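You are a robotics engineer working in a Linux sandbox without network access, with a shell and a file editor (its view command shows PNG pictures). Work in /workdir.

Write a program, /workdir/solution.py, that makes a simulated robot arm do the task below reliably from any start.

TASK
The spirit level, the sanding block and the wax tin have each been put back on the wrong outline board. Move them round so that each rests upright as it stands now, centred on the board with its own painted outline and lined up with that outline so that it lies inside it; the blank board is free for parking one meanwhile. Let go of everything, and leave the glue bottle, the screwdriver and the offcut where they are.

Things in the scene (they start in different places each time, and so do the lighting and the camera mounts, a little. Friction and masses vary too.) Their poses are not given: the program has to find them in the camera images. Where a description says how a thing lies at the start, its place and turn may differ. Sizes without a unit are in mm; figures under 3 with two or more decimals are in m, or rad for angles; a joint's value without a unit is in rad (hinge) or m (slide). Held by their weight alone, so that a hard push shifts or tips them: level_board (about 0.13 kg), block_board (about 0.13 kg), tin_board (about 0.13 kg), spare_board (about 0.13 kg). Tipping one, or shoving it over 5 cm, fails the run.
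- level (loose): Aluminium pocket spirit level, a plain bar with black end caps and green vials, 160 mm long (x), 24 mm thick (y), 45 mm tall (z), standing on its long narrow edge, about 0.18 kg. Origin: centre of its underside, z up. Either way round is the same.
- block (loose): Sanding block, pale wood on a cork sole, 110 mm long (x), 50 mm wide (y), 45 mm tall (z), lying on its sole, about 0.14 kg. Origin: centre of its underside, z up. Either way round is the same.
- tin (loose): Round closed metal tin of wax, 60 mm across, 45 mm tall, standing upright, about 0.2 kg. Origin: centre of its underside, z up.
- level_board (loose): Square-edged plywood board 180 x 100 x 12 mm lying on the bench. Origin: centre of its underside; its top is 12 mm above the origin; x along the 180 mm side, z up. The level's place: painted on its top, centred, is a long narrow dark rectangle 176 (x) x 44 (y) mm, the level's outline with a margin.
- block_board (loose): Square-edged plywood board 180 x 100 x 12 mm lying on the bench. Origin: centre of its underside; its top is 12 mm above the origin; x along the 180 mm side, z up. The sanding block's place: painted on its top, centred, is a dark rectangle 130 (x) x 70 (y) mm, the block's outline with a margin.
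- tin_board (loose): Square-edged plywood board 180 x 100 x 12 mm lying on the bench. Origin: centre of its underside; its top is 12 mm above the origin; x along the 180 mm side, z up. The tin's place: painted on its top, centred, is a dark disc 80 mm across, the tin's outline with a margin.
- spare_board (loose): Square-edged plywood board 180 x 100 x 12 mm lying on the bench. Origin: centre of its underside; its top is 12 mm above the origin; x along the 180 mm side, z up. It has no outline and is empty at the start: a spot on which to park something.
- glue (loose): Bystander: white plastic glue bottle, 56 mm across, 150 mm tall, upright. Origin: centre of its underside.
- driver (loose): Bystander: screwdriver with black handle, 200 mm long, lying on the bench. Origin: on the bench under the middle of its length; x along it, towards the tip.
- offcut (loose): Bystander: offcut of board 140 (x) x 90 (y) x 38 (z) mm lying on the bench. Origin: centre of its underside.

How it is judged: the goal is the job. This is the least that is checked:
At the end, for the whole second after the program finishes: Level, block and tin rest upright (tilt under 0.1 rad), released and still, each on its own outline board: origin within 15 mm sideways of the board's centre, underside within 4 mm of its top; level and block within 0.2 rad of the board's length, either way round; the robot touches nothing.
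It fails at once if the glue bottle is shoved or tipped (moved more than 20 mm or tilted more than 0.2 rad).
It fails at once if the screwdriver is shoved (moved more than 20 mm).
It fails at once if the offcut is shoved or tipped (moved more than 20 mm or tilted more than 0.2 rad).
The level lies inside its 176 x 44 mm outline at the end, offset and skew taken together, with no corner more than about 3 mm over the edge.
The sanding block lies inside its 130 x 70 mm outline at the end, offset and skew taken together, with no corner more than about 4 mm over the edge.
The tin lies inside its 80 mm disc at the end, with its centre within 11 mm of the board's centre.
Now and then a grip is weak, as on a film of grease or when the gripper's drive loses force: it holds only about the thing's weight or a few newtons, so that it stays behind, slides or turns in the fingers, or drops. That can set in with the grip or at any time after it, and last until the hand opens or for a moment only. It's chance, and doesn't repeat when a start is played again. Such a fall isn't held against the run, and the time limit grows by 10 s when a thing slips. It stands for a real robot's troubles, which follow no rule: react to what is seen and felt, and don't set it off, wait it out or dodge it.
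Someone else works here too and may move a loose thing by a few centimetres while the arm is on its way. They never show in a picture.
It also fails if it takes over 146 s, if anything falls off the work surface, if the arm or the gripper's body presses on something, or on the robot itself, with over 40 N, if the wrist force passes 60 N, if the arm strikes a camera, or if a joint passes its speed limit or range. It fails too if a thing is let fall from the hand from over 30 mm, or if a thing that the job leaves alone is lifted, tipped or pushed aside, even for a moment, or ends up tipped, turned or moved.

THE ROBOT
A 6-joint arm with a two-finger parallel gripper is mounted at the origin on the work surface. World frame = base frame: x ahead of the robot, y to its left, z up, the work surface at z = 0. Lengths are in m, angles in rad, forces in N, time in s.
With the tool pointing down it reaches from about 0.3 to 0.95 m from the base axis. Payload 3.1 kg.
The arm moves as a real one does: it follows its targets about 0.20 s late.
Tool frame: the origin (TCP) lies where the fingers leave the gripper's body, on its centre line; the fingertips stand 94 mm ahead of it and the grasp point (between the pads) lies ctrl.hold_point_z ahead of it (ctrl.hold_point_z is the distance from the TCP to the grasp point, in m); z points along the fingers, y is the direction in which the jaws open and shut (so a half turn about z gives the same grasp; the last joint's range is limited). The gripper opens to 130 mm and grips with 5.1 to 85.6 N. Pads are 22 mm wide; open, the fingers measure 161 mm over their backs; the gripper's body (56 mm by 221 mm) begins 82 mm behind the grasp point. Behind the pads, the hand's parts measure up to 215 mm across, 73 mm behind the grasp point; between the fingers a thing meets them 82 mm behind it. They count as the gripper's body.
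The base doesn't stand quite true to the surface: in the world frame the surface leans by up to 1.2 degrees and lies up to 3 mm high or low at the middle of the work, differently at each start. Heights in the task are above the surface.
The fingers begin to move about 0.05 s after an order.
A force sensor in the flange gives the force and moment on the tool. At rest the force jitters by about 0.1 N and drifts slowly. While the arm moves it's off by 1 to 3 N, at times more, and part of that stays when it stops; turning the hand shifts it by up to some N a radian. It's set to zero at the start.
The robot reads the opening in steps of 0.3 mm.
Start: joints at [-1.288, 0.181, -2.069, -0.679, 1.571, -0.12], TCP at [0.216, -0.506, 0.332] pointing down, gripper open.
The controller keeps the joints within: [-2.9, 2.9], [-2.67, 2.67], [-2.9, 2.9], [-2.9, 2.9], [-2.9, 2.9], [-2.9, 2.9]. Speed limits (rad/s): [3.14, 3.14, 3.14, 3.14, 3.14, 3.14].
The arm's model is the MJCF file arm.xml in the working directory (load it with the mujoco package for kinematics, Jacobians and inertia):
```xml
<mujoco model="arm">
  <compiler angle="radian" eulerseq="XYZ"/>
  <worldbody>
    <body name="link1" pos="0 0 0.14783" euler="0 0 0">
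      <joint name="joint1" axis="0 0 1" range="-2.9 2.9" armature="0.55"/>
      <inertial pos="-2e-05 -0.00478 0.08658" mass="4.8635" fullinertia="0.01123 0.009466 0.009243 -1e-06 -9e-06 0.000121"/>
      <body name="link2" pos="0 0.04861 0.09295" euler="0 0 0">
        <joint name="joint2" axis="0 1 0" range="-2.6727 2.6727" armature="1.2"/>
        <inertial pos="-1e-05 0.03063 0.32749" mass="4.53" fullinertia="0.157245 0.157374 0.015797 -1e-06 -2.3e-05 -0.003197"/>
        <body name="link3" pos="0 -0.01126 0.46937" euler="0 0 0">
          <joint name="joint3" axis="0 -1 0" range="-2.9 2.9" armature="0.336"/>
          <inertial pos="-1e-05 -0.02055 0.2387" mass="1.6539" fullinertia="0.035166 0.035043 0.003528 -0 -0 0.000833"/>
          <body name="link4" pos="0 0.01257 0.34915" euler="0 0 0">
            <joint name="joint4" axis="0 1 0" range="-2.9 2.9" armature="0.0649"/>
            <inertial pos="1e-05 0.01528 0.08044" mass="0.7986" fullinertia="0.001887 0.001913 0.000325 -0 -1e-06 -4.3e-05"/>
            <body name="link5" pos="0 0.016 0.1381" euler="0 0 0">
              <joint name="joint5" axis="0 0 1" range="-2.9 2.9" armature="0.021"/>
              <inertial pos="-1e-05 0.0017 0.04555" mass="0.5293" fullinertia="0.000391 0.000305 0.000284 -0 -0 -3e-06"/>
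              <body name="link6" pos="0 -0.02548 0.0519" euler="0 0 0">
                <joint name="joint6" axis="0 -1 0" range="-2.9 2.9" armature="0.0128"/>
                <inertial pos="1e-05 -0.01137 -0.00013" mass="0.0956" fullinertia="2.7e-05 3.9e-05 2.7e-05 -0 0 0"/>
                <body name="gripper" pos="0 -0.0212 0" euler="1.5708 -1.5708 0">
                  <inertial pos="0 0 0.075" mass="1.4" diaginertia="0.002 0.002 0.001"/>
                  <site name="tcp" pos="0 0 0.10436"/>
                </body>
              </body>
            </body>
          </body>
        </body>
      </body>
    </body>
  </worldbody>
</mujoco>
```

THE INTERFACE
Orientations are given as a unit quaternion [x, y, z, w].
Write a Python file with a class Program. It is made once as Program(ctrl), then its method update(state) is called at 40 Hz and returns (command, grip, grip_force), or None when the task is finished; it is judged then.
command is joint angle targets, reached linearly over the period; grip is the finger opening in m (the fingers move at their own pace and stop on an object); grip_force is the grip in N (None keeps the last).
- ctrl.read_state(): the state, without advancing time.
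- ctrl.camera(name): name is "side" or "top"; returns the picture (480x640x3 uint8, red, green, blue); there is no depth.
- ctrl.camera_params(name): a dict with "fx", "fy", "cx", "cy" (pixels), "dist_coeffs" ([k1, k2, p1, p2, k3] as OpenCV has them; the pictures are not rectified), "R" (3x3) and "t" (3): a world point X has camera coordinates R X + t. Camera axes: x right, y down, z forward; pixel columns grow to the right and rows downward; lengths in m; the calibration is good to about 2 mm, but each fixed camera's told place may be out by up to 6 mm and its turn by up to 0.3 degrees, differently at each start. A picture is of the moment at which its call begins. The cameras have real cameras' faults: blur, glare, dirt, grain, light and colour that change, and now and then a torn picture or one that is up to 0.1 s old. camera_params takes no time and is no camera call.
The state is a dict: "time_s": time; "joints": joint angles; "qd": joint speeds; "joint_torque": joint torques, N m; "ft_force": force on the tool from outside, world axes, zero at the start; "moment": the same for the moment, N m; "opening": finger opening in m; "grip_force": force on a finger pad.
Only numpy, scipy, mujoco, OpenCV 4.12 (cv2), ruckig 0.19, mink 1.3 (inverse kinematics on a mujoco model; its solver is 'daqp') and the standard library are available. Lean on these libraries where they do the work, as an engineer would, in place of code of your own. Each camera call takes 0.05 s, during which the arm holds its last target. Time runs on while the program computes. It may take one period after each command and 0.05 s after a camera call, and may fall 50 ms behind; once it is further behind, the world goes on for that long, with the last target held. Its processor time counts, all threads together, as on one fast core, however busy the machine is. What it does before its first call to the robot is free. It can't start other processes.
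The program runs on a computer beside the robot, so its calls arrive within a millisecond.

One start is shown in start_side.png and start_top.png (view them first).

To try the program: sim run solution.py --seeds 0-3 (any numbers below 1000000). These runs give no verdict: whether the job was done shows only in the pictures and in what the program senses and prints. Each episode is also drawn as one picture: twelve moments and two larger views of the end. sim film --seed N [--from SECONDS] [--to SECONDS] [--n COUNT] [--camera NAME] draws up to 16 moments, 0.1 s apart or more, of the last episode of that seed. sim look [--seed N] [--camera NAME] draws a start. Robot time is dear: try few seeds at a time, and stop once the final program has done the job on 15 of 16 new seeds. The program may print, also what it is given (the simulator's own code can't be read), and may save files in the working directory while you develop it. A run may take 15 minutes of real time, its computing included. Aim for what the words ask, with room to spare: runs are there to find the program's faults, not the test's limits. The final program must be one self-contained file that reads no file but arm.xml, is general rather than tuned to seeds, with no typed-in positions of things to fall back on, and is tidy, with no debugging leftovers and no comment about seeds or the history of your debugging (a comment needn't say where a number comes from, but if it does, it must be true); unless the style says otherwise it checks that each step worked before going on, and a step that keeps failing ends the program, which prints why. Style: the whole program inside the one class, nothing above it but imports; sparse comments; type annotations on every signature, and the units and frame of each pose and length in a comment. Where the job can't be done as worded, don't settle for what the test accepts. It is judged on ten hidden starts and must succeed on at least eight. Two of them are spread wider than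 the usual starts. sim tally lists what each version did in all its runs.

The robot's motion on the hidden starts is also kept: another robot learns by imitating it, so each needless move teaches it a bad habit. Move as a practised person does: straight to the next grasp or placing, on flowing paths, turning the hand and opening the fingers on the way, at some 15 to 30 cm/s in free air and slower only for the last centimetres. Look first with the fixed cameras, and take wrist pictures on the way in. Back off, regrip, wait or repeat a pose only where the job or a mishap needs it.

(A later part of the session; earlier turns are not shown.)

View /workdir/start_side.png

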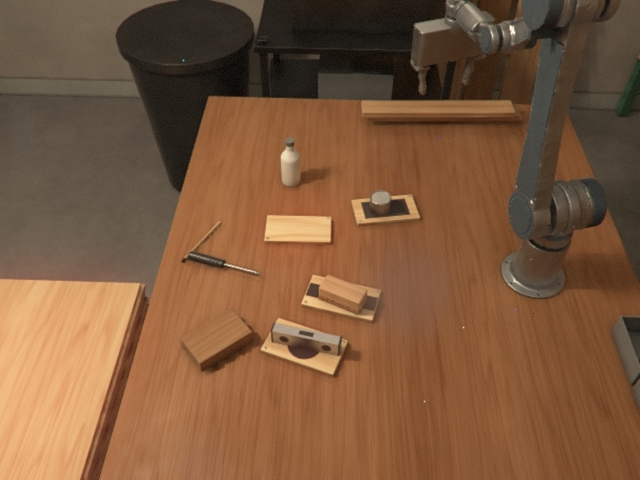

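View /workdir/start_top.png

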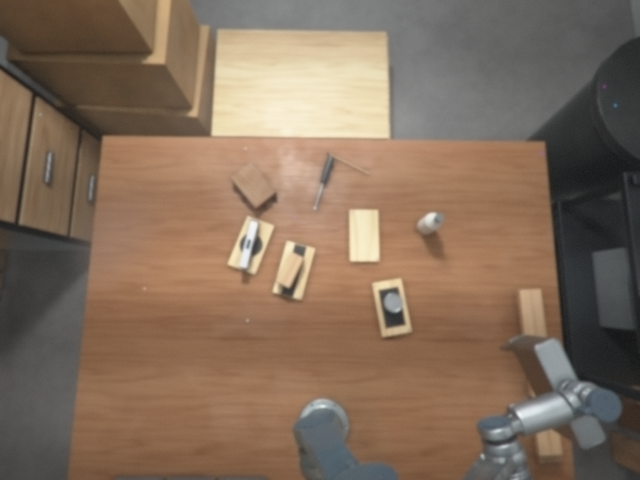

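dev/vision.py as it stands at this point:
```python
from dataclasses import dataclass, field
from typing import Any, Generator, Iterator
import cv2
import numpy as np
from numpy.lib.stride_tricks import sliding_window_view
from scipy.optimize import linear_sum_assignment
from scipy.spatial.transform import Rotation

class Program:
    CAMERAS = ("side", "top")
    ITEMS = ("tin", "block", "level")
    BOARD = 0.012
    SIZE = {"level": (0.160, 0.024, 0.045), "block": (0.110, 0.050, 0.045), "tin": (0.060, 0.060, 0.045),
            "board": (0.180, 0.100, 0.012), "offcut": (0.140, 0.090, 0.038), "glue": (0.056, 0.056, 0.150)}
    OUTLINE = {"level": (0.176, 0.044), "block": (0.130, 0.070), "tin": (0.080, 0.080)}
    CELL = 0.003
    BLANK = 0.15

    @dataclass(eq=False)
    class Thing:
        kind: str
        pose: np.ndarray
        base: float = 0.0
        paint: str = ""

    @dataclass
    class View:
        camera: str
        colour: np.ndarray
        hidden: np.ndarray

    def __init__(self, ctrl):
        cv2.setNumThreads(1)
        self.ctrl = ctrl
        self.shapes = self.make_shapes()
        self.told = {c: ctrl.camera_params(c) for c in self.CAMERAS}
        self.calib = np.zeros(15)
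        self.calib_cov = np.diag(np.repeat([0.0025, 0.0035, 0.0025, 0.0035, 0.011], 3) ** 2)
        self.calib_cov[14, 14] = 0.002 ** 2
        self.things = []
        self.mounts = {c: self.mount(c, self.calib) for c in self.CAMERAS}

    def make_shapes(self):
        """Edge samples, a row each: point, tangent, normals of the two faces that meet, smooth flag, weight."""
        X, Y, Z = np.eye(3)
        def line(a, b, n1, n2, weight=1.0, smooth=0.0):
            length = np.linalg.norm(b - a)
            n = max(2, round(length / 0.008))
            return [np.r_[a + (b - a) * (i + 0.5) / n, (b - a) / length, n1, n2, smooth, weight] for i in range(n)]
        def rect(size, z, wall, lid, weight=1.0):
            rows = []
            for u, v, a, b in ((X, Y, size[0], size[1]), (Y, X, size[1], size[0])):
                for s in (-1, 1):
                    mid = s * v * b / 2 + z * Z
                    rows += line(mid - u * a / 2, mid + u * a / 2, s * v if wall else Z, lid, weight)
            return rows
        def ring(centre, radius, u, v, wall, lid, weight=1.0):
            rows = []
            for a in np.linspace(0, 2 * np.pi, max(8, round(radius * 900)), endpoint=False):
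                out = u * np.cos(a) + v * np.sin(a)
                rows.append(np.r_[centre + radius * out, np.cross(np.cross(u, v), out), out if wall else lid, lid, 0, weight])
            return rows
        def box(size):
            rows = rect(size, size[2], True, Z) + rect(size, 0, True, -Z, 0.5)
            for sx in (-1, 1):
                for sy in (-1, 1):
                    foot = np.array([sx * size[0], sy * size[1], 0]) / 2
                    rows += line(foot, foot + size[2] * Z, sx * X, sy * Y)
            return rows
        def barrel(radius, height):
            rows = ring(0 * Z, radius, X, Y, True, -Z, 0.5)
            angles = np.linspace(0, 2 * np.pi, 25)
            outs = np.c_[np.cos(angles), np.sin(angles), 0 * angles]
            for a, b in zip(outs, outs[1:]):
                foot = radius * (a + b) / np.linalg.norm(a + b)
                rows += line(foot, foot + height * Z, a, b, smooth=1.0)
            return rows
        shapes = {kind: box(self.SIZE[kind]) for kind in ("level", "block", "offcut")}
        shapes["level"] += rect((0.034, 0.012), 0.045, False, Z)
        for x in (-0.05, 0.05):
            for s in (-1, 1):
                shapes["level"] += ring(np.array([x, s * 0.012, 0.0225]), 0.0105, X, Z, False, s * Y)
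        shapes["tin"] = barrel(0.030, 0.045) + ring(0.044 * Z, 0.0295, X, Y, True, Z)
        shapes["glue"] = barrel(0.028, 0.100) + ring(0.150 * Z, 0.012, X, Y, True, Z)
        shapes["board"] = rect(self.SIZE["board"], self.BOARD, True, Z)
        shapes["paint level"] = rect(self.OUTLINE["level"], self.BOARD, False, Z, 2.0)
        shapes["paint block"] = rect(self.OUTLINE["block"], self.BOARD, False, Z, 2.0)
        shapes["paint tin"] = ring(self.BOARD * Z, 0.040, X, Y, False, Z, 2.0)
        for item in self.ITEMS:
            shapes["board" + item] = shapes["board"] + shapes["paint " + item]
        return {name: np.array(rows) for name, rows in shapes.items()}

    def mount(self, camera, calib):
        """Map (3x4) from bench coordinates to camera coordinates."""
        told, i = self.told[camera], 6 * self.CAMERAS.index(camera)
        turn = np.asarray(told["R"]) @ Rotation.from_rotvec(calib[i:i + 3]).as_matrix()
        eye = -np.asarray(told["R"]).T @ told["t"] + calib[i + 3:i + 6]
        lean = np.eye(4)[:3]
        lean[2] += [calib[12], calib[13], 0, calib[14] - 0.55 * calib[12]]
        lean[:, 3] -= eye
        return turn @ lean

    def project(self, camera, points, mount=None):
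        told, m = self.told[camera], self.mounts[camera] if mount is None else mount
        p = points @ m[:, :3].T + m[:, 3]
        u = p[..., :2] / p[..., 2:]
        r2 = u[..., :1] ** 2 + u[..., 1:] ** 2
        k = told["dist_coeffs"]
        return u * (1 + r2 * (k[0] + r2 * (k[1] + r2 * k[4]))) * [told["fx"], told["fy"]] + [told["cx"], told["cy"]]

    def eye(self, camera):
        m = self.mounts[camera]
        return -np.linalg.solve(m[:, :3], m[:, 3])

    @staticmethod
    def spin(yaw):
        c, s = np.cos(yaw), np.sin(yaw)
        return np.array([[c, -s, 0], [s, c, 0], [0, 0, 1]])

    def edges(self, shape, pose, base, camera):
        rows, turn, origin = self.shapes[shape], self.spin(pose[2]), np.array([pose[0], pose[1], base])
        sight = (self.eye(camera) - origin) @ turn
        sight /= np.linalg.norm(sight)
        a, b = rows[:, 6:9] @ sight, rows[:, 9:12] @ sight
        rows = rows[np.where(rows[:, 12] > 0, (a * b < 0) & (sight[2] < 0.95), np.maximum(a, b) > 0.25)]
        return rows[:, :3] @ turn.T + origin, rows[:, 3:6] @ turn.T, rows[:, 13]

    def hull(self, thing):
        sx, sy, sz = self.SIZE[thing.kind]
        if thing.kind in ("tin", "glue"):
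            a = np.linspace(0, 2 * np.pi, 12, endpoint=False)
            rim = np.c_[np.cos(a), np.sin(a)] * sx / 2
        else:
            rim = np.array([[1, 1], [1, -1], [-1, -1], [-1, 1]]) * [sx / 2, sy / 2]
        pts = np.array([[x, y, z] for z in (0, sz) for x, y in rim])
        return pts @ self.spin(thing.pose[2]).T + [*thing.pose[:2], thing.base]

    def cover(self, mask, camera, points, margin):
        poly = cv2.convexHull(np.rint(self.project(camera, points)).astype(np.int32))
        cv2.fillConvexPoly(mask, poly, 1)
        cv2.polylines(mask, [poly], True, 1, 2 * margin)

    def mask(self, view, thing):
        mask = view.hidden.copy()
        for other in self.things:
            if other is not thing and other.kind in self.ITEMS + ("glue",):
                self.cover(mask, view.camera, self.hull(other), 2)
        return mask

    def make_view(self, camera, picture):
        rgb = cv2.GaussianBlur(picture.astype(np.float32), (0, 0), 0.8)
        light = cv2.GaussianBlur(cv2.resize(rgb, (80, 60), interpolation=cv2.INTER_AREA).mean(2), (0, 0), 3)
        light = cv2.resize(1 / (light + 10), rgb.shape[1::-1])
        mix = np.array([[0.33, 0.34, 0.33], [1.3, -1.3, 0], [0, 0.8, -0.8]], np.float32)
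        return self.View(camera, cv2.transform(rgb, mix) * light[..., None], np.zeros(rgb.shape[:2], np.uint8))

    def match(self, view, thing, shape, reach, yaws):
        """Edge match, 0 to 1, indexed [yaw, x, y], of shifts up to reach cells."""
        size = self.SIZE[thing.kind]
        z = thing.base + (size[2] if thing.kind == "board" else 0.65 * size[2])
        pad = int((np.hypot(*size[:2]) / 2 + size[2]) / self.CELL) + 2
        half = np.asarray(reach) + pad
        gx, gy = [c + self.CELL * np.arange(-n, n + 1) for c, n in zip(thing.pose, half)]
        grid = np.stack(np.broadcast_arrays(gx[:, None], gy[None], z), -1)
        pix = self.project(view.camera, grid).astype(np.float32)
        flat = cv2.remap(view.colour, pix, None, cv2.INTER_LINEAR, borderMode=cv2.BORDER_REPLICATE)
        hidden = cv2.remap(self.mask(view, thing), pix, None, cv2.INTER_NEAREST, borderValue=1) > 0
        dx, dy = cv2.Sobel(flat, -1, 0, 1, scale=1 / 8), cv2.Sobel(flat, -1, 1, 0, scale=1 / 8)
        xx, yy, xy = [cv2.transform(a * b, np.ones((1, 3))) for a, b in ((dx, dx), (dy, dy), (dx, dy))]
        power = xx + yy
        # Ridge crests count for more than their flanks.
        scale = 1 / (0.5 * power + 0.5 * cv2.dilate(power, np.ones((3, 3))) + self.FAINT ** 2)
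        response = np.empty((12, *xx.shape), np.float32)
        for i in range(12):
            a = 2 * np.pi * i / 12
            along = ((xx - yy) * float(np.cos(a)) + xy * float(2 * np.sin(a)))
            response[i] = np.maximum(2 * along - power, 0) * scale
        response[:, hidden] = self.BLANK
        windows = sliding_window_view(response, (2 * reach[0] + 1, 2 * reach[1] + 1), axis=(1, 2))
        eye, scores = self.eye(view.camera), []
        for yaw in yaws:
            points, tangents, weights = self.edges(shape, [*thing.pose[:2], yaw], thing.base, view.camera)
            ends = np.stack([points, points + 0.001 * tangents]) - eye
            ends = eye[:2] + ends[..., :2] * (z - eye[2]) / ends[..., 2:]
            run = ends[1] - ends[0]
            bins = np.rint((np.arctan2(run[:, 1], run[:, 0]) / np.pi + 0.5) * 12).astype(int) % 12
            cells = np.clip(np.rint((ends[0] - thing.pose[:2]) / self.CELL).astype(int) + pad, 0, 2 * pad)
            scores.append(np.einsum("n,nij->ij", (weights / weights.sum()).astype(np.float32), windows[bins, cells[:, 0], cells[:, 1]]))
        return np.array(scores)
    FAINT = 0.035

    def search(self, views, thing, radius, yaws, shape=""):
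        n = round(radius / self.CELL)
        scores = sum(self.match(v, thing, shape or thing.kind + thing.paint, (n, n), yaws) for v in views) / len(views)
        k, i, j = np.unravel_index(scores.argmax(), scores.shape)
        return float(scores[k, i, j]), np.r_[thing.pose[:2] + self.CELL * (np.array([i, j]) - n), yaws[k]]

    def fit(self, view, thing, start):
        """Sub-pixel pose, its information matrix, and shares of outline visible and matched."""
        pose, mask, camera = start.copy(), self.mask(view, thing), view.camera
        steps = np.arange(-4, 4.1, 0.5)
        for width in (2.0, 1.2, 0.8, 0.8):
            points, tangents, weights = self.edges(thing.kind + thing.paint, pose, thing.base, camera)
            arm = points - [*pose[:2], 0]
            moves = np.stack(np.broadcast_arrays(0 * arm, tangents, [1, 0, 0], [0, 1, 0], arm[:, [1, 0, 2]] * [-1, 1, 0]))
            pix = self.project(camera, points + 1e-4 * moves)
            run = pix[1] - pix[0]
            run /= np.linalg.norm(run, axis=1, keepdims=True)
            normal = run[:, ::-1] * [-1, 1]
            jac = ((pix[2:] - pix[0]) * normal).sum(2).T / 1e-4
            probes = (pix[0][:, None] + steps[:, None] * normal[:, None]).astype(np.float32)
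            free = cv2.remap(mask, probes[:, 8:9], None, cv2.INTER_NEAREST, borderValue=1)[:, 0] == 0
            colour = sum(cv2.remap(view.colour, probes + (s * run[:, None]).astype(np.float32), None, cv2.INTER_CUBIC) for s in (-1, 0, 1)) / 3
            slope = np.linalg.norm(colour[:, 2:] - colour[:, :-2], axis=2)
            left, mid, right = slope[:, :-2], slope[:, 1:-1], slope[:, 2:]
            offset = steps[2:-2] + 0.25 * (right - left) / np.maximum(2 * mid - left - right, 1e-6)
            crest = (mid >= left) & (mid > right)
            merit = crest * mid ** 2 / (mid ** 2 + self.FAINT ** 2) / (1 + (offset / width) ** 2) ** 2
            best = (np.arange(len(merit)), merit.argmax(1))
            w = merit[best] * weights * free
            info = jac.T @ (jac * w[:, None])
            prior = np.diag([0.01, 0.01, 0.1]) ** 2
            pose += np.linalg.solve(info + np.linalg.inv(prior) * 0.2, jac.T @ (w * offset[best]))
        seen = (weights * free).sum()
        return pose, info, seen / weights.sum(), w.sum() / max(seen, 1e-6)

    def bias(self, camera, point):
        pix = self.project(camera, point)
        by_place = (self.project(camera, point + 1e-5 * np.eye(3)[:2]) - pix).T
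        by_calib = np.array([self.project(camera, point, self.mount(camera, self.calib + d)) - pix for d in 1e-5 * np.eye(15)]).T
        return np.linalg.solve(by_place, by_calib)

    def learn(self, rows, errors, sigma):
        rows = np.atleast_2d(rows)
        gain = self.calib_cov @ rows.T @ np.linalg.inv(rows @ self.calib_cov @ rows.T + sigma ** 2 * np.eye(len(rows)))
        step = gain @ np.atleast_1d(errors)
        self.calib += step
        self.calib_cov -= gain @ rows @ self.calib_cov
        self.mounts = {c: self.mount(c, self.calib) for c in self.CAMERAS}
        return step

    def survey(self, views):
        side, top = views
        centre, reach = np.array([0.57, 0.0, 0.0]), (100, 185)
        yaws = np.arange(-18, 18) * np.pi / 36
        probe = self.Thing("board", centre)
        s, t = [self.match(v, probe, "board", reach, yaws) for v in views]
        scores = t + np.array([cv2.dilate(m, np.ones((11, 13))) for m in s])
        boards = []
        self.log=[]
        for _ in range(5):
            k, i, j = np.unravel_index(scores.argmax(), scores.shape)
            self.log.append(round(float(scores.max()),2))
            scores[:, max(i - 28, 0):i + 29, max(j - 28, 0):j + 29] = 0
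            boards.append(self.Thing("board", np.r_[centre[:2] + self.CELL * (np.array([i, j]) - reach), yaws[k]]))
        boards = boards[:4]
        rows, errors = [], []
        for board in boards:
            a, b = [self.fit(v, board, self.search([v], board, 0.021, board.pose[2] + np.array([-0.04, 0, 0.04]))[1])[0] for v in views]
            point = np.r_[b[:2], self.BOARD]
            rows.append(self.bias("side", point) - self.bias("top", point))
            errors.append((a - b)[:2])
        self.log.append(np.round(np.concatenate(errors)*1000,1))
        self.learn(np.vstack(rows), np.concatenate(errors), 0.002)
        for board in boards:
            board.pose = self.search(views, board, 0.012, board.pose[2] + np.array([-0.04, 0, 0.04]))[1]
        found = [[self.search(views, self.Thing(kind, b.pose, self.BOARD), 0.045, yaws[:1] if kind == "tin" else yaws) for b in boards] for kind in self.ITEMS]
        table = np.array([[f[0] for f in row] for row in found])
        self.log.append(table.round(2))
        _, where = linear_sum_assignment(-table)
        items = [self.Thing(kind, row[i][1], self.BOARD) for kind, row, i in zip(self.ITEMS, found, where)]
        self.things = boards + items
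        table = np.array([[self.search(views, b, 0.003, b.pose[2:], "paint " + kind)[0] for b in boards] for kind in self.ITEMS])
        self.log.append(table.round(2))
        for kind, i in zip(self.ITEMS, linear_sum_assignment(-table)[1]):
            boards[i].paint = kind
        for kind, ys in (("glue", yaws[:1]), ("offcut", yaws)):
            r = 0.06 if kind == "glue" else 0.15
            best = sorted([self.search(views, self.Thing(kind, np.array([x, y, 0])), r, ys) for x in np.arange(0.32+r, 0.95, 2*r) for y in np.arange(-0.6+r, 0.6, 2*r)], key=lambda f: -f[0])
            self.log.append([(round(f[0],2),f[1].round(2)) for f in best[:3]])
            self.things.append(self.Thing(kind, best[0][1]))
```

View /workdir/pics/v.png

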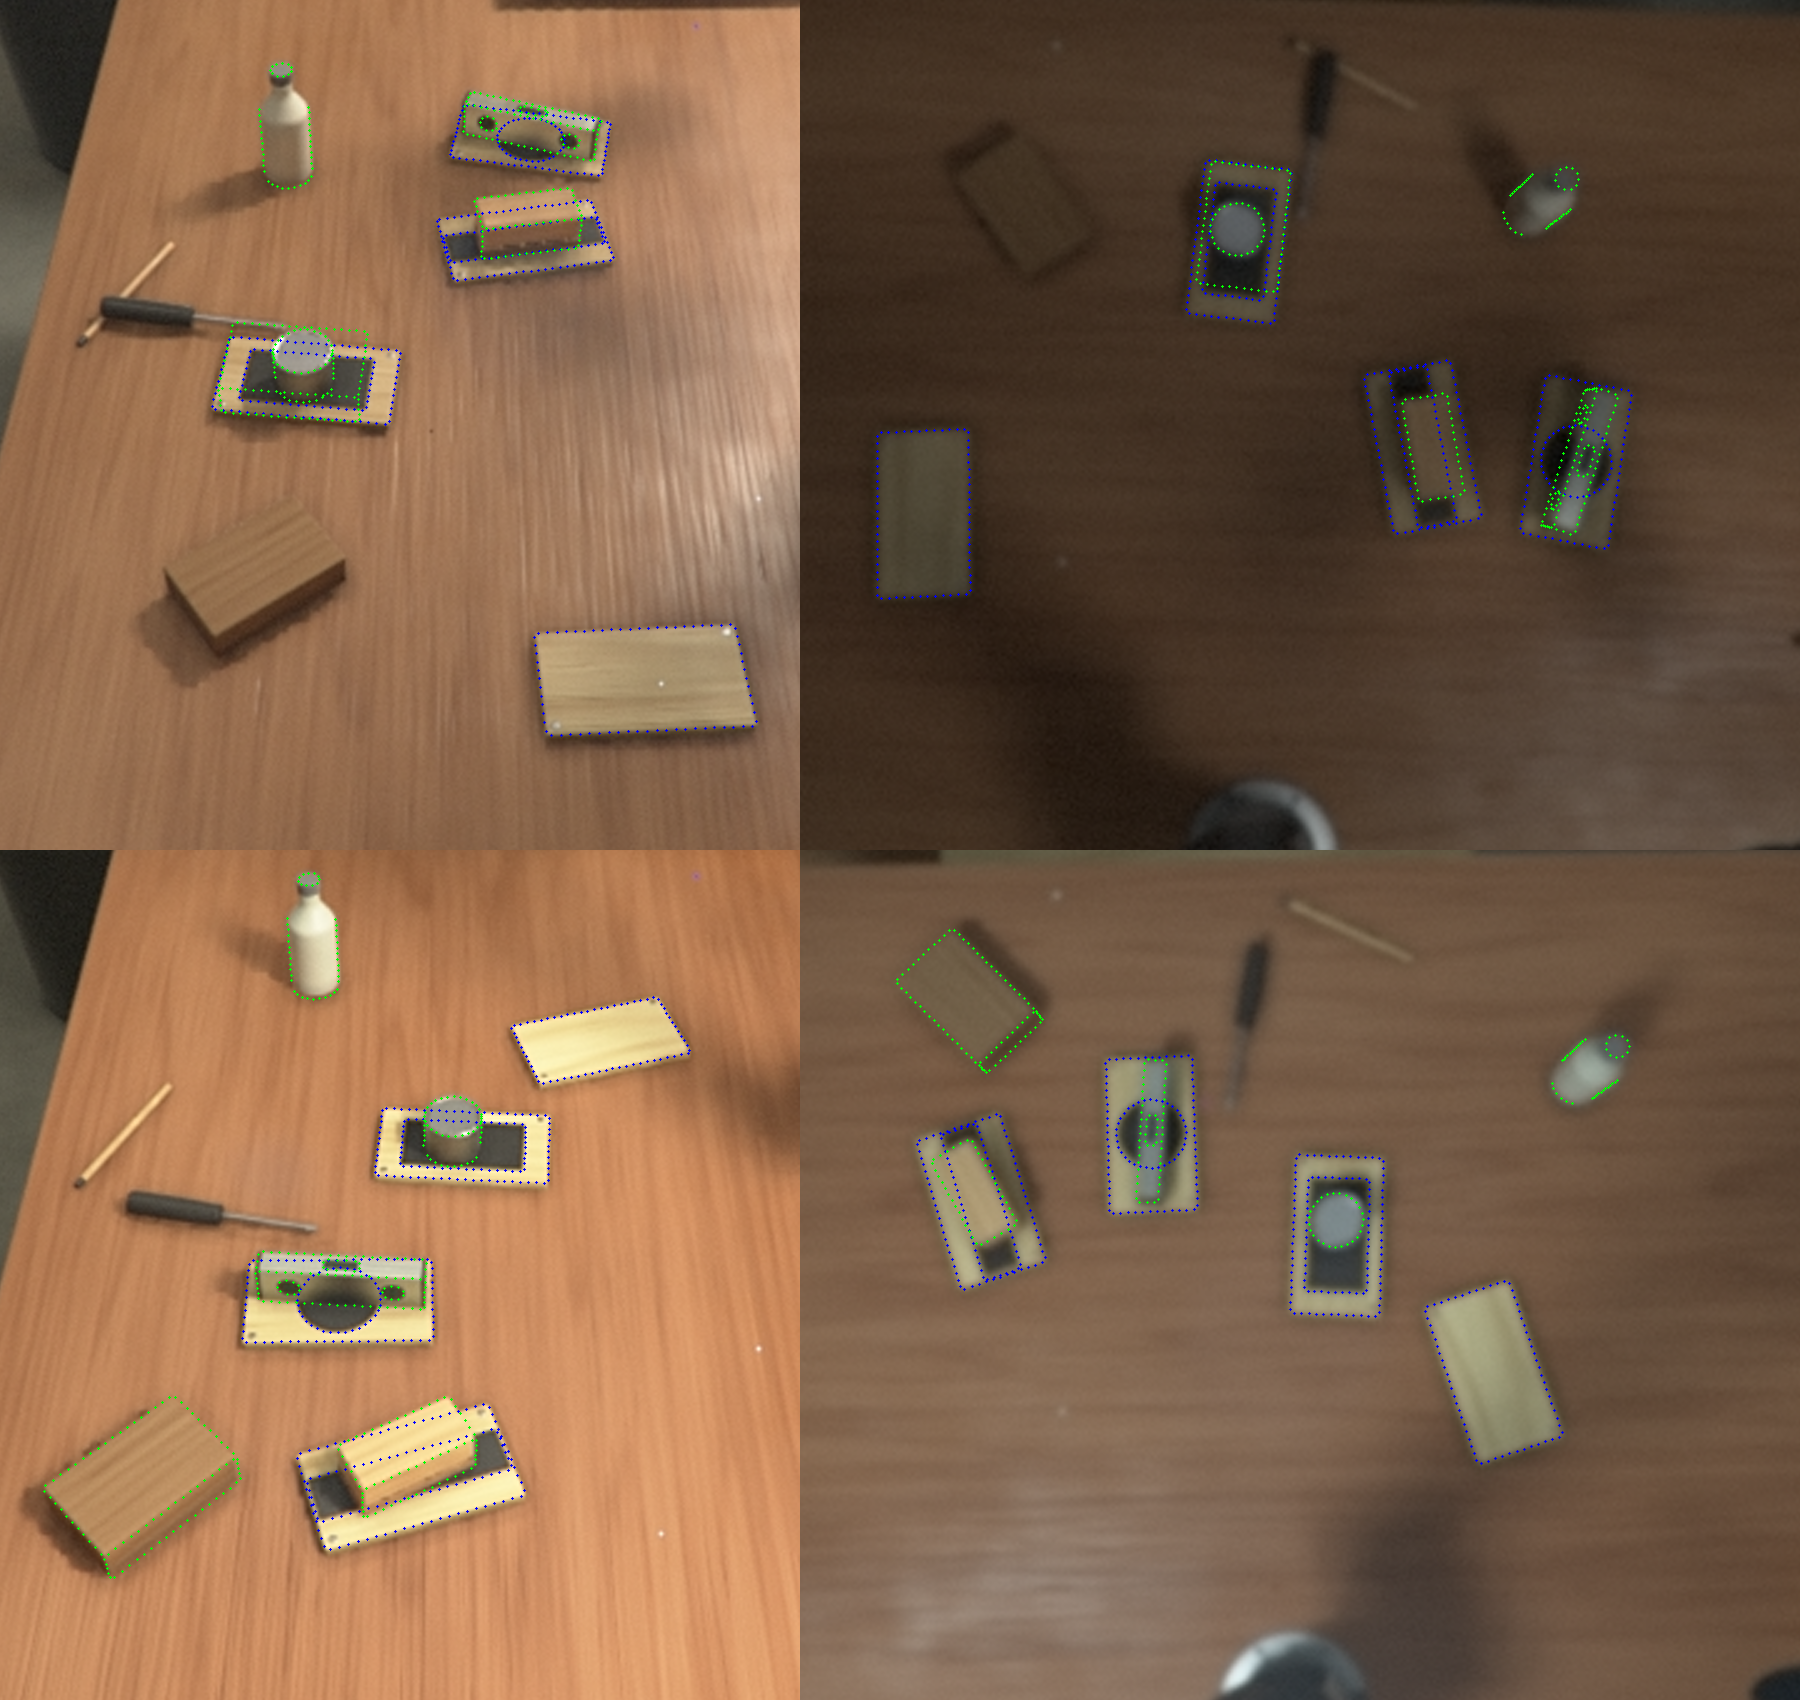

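```bash
cd /workdir; python - <<'E'
import mujoco,numpy as np
m=mujoco.MjModel.from_xml_path('arm.xml');d=mujoco.MjData(m)
d.qpos[:]=[-1.288, 0.181, -2.069, -0.679, 1.571, -0.12];mujoco.mj_kinematics(m,d)
print(d.xpos.round(3),d.site_xpos,d.site_xmat.reshape(3,3).round(2))
import ruckig;print([a for a in dir(ruckig.InputParameter) if a[0]!='_'],dir(ruckig.Synchronization))
import mink,inspect;print(inspect.signature(mink.solve_ik),inspect.signature(mink.FrameTask))
E
cat > solution.py <<'E'
from dataclasses import dataclass, field
from typing import Any, Iterator

import cv2
import mink
import mujoco
import numpy as np
import ruckig
from numpy.lib.stride_tricks import sliding_window_view
from scipy.optimize import linear_sum_assignment
from scipy.spatial.transform import Rotation


class Program:
    PERIOD = 0.025
    CAMERAS = ("side", "top")
    ITEMS = ("tin", "block", "level")
    BOARD = 0.012
    SIZE = {"level": (0.160, 0.024, 0.045), "block": (0.110, 0.050, 0.045), "tin": (0.060, 0.060, 0.045),
            "board": (0.180, 0.100, 0.012), "offcut": (0.140, 0.090, 0.038), "glue": (0.056, 0.056, 0.150)}
    OUTLINE = {"level": (0.176, 0.044), "block": (0.130, 0.070), "tin": (0.080, 0.080)}
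    CELL = 0.003
    BLANK = 0.15
    FAINT = 0.035

    @dataclass(eq=False)
    class Thing:
        kind: str
        pose: np.ndarray
        base: float = 0.0
        paint: str = ""

    @dataclass
    class View:
        camera: str
        colour: np.ndarray
        hidden: np.ndarray
E
python - <<'E'
src=open('/workdir/dev/vision.py').read()
src=src.replace('shapes["paint level"] = rect(self.OUTLINE["level"], self.BOARD, False, Z, 2.0)','shapes["paint level"] = [r for r in rect(self.OUTLINE["level"], self.BOARD, False, Z, 2.0) if r[3]]')
src=src.replace('if other is not thing and other.kind in self.ITEMS + ("glue",):','if other is not thing and (other.kind != "board" or thing.kind in ("glue","offcut")):')
open('/workdir/dev/vision.py','w').write(src)
exp=src+'''
    def grasp_pose(self, q):
        self.d.qpos[:]=q; mujoco.mj_kinematics(self.m,self.d)
        R=self.d.site_xmat[0].reshape(3,3)
        return np.r_[self.d.site_xpos[0]+R[:,2]*self.ctrl.hold_point_z, np.arctan2(R[1,0],R[0,0])]
    def setup(self,state):
        self.m=mujoco.MjModel.from_xml_path('arm.xml'); self.d=mujoco.MjData(self.m)
        self.cfg=mink.Configuration(self.m); self.cfg.update(state['joints'])
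        self.task=mink.FrameTask('tcp','site',1.0,1.0)
        self.otg=ruckig.Ruckig(4,0.025); self.inp=ruckig.InputParameter(4); self.out=ruckig.OutputParameter(4)
        self.goal=self.grasp_pose(state['joints']); self.inp.current_position=self.goal.tolist()
        S=ruckig.Synchronization
        self.inp.per_dof_synchronization=[S.Phase,S.Phase,S.No,S.Phase]
        self.inp.max_acceleration=[.7,.7,.8,3]; self.inp.max_jerk=[5,5,6,20]
        self.vz=.2; self.grip=.13; self.clock=0; self.rec=[]; self.pics=[]; self.nxt=0; self.tag=''
        self.script=self.job()
    def surf(self,p): return self.calib[14]+self.calib[12]*(p[0]-.55)+self.calib[13]*p[1]
    def snap(self):
        for c in self.CAMERAS:
            s=self.ctrl.read_state(); self.pics.append((c,s,self.tag,self.ctrl.camera(c)))
    def cur(self): return np.array(self.inp.current_position)
    def go(self,p,yaw,z,tag):
        self.tag=tag
        self.vz=.2; self.goal[2]=max(.125,self.goal[2])
        while self.cur()[2]<.09: yield
        self.goal[:2]=p[:2]; self.goal[2]=.125
        self.goal[3]+=(yaw-self.goal[3]+np.pi/2)%np.pi-np.pi/2
        n=0
        while np.linalg.norm(self.cur()[:2]-p[:2])>.03:
            n+=1
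            if n%24==0:
                s=self.ctrl.read_state(); c=self.CAMERAS[n//24%2]; self.pics.append((c,s,self.tag,self.ctrl.camera(c)))
            yield
        self.goal[2]=z; self.tag+=' down'
        self.snap()
        while np.abs(self.cur()-self.goal).max()>1e-4: yield
    def wait(self,t):
        for _ in range(int(t*40)): yield
    def job(self):
        views=[self.make_view(c,np.median([self.ctrl.camera(c) for _ in range(3)],0)) for c in self.CAMERAS]
        self.survey(views)
        for t in self.things: t.pose=np.mean([self.fit(v,t,t.pose)[0] for v in views],0)
        self.start=[(t.kind,t.pose.copy(),t.base,t.paint) for t in self.things]
        I={t.kind:t for t in self.things}; B={t.paint:t for t in self.things if t.kind=='board'}
        for k,b in (('tin',''),('block','block'),('level','level'),('tin','tin')):
            it,bd=I[k],B[b]; w=self.SIZE[k][1]
            self.grip=w+.04
            yield from self.go(it.pose,.8 if k=='tin' else it.pose[2],self.surf(it.pose)+.038,'pick '+k)
            yield from self.wait(.6)
            self.tag='close'; self.grip=0
            yield from self.wait(.9)
            self.snap()
            yield from self.go(bd.pose,.8 if k=='tin' else bd.pose[2],self.surf(bd.pose)+.048,'place '+k)
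            yield from self.wait(.3)
            self.tag='touch'; f0=self.state['ft_force'][2]
            self.vz=.015; self.goal[2]-=.025
            while self.state['ft_force'][2]-f0<4 and self.cur()[2]>self.goal[2]+1e-4: yield
            self.goal[2]=self.grasp_pose(self.state['joints'])[2]; self.vz=.1; self.tag='hold'
            yield from self.wait(.6)
            self.tag='open'; self.grip=w+.03
            yield from self.wait(.6)
            it.pose=bd.pose.copy()
        self.goal[2]=.2; self.vz=.2; self.tag='end'
        yield from self.wait(1.3)
        self.snap()
    def update(self,state):
        self.state=state
        if not hasattr(self,'script'): self.setup(state)
        if next(self.script,'done')=='done':
            import pickle,os
            pickle.dump(dict(rec=self.rec,pics=self.pics,told=self.told,calib=self.calib,start=self.start),open(f'data/e{len([f for f in os.listdir("data") if f[0]=="e"])}.pkl','wb'))
            return None
        now=self.ctrl.read_state()['time_s']
        n=min(5,max(1,round((now-self.clock)/.025))); self.clock=now
        self.inp.target_position=self.goal.tolist(); self.inp.max_velocity=[.25,.27,self.vz,1.2]
        for _ in range(n):
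            self.otg.update(self.inp,self.out); self.out.pass_to_input(self.inp)
        p=self.cur(); R=self.spin(p[3])@np.diag([1,-1,-1.])
        self.task.set_target(mink.SE3.from_rotation_and_translation(mink.SO3.from_matrix(R),p[:3]-R[:,2]*self.ctrl.hold_point_z))
        for _ in range(2): self.cfg.integrate_inplace(mink.solve_ik(self.cfg,[self.task],1.0,'daqp',1e-6),1.0)
        self.rec.append((state,now,self.cfg.q.copy(),p,self.grasp_pose(state['joints']),self.grip,self.tag))
        return self.cfg.q.copy(),self.grip,25.0
'''
open('/workdir/dev/exp.py','w').write('import mink,mujoco,ruckig\n'+exp)
E
time sim run dev/exp.py --seeds 0-1
```

```text
[[ 0.     0.     0.   ]
 [ 0.     0.     0.148]
 [ 0.047  0.014  0.241]
 [ 0.059 -0.071  0.702]
 [ 0.147 -0.328  0.483]
 [ 0.201 -0.456  0.483]
 [ 0.216 -0.506  0.458]
 [ 0.216 -0.506  0.436]] [[ 0.21572366 -0.50603042  0.33207694]] [[ 0.39 -0.92  0.  ]
 [-0.92 -0.39  0.  ]
 [-0.   -0.   -1.  ]]
['control_interface', 'current_acceleration', 'current_position', 'current_velocity', 'degrees_of_freedom', 'duration_discretization', 'enabled', 'intermediate_positions', 'interrupt_calculation_duration', 'max_acceleration', 'max_jerk', 'max_position', 'max_velocity', 'min_acceleration', 'min_position', 'min_velocity', 'minimum_duration', 'per_dof_control_interface', 'per_dof_synchronization', 'per_section_max_acceleration', 'per_section_max_jerk', 'per_section_max_position', 'per_section_max_velocity', 'per_section_min_acceleration', 'per_section_min_position', 'per_section_min_velocity', 'per_section_minimum_duration', 'synchronization', 'target_acceleration', 'target_position', 'target_velocity', 'validate'] ['No', 'Phase', 'Time', 'TimeIfNecessary', '__class__', '__contains__', '__doc__', '__getitem__', '__init_subclass__', '__iter__', '__len__', '__members__', '__module__', '__name__', '__qualname__']
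(configuration: mink.configuration.Configuration, tasks: Sequence[mink.tasks.task.BaseTask], dt: float, solver: str, damping: float = 1e-12, safety_break: bool = False, limits: Optional[Sequence[mink.limits.limit.Limit]] = None, constraints: Optional[Sequence[mink.tasks.task.Task]] = None, **kwargs) -> numpy.ndarray (frame_name: 'str | int', frame_type: 'str', position_cost: 'npt.ArrayLike', orientation_cost: 'npt.ArrayLike', gain: 'float' = 1.0, lm_damping: 'float' = 0.0)
seed 0: stopped at 18.90 s: the arm or the gripper's body pressed on something with over 40 N (gripper body/arm wrist3 on block_c1) (18.9 s, 0.89 s of it while the program computed)
  peaks (forces smoothed over 0.04 s; joint_speed as a share of its limit): {'wrist_N': 48.2, 'joint_speed': 0.48}
seed 1: stopped at 13.20 s: the force at the wrist passed 60 N (13.2 s, 0.89 s of it while the program computed)
  peaks (forces smoothed over 0.04 s; joint_speed as a share of its limit): {'wrist_N': 62.22, 'joint_speed': 0.48}
seed 0 drawn, picture: /workdir/pics/film_18_0.png
seed 1 drawn, picture: /workdir/pics/film_18_1.png
2 run

real	0m20.655s
user	0m0.026s
sys	0m0.007s
```

View /workdir/pics/film_18_0.png

View /workdir/pics/film_18_1.png

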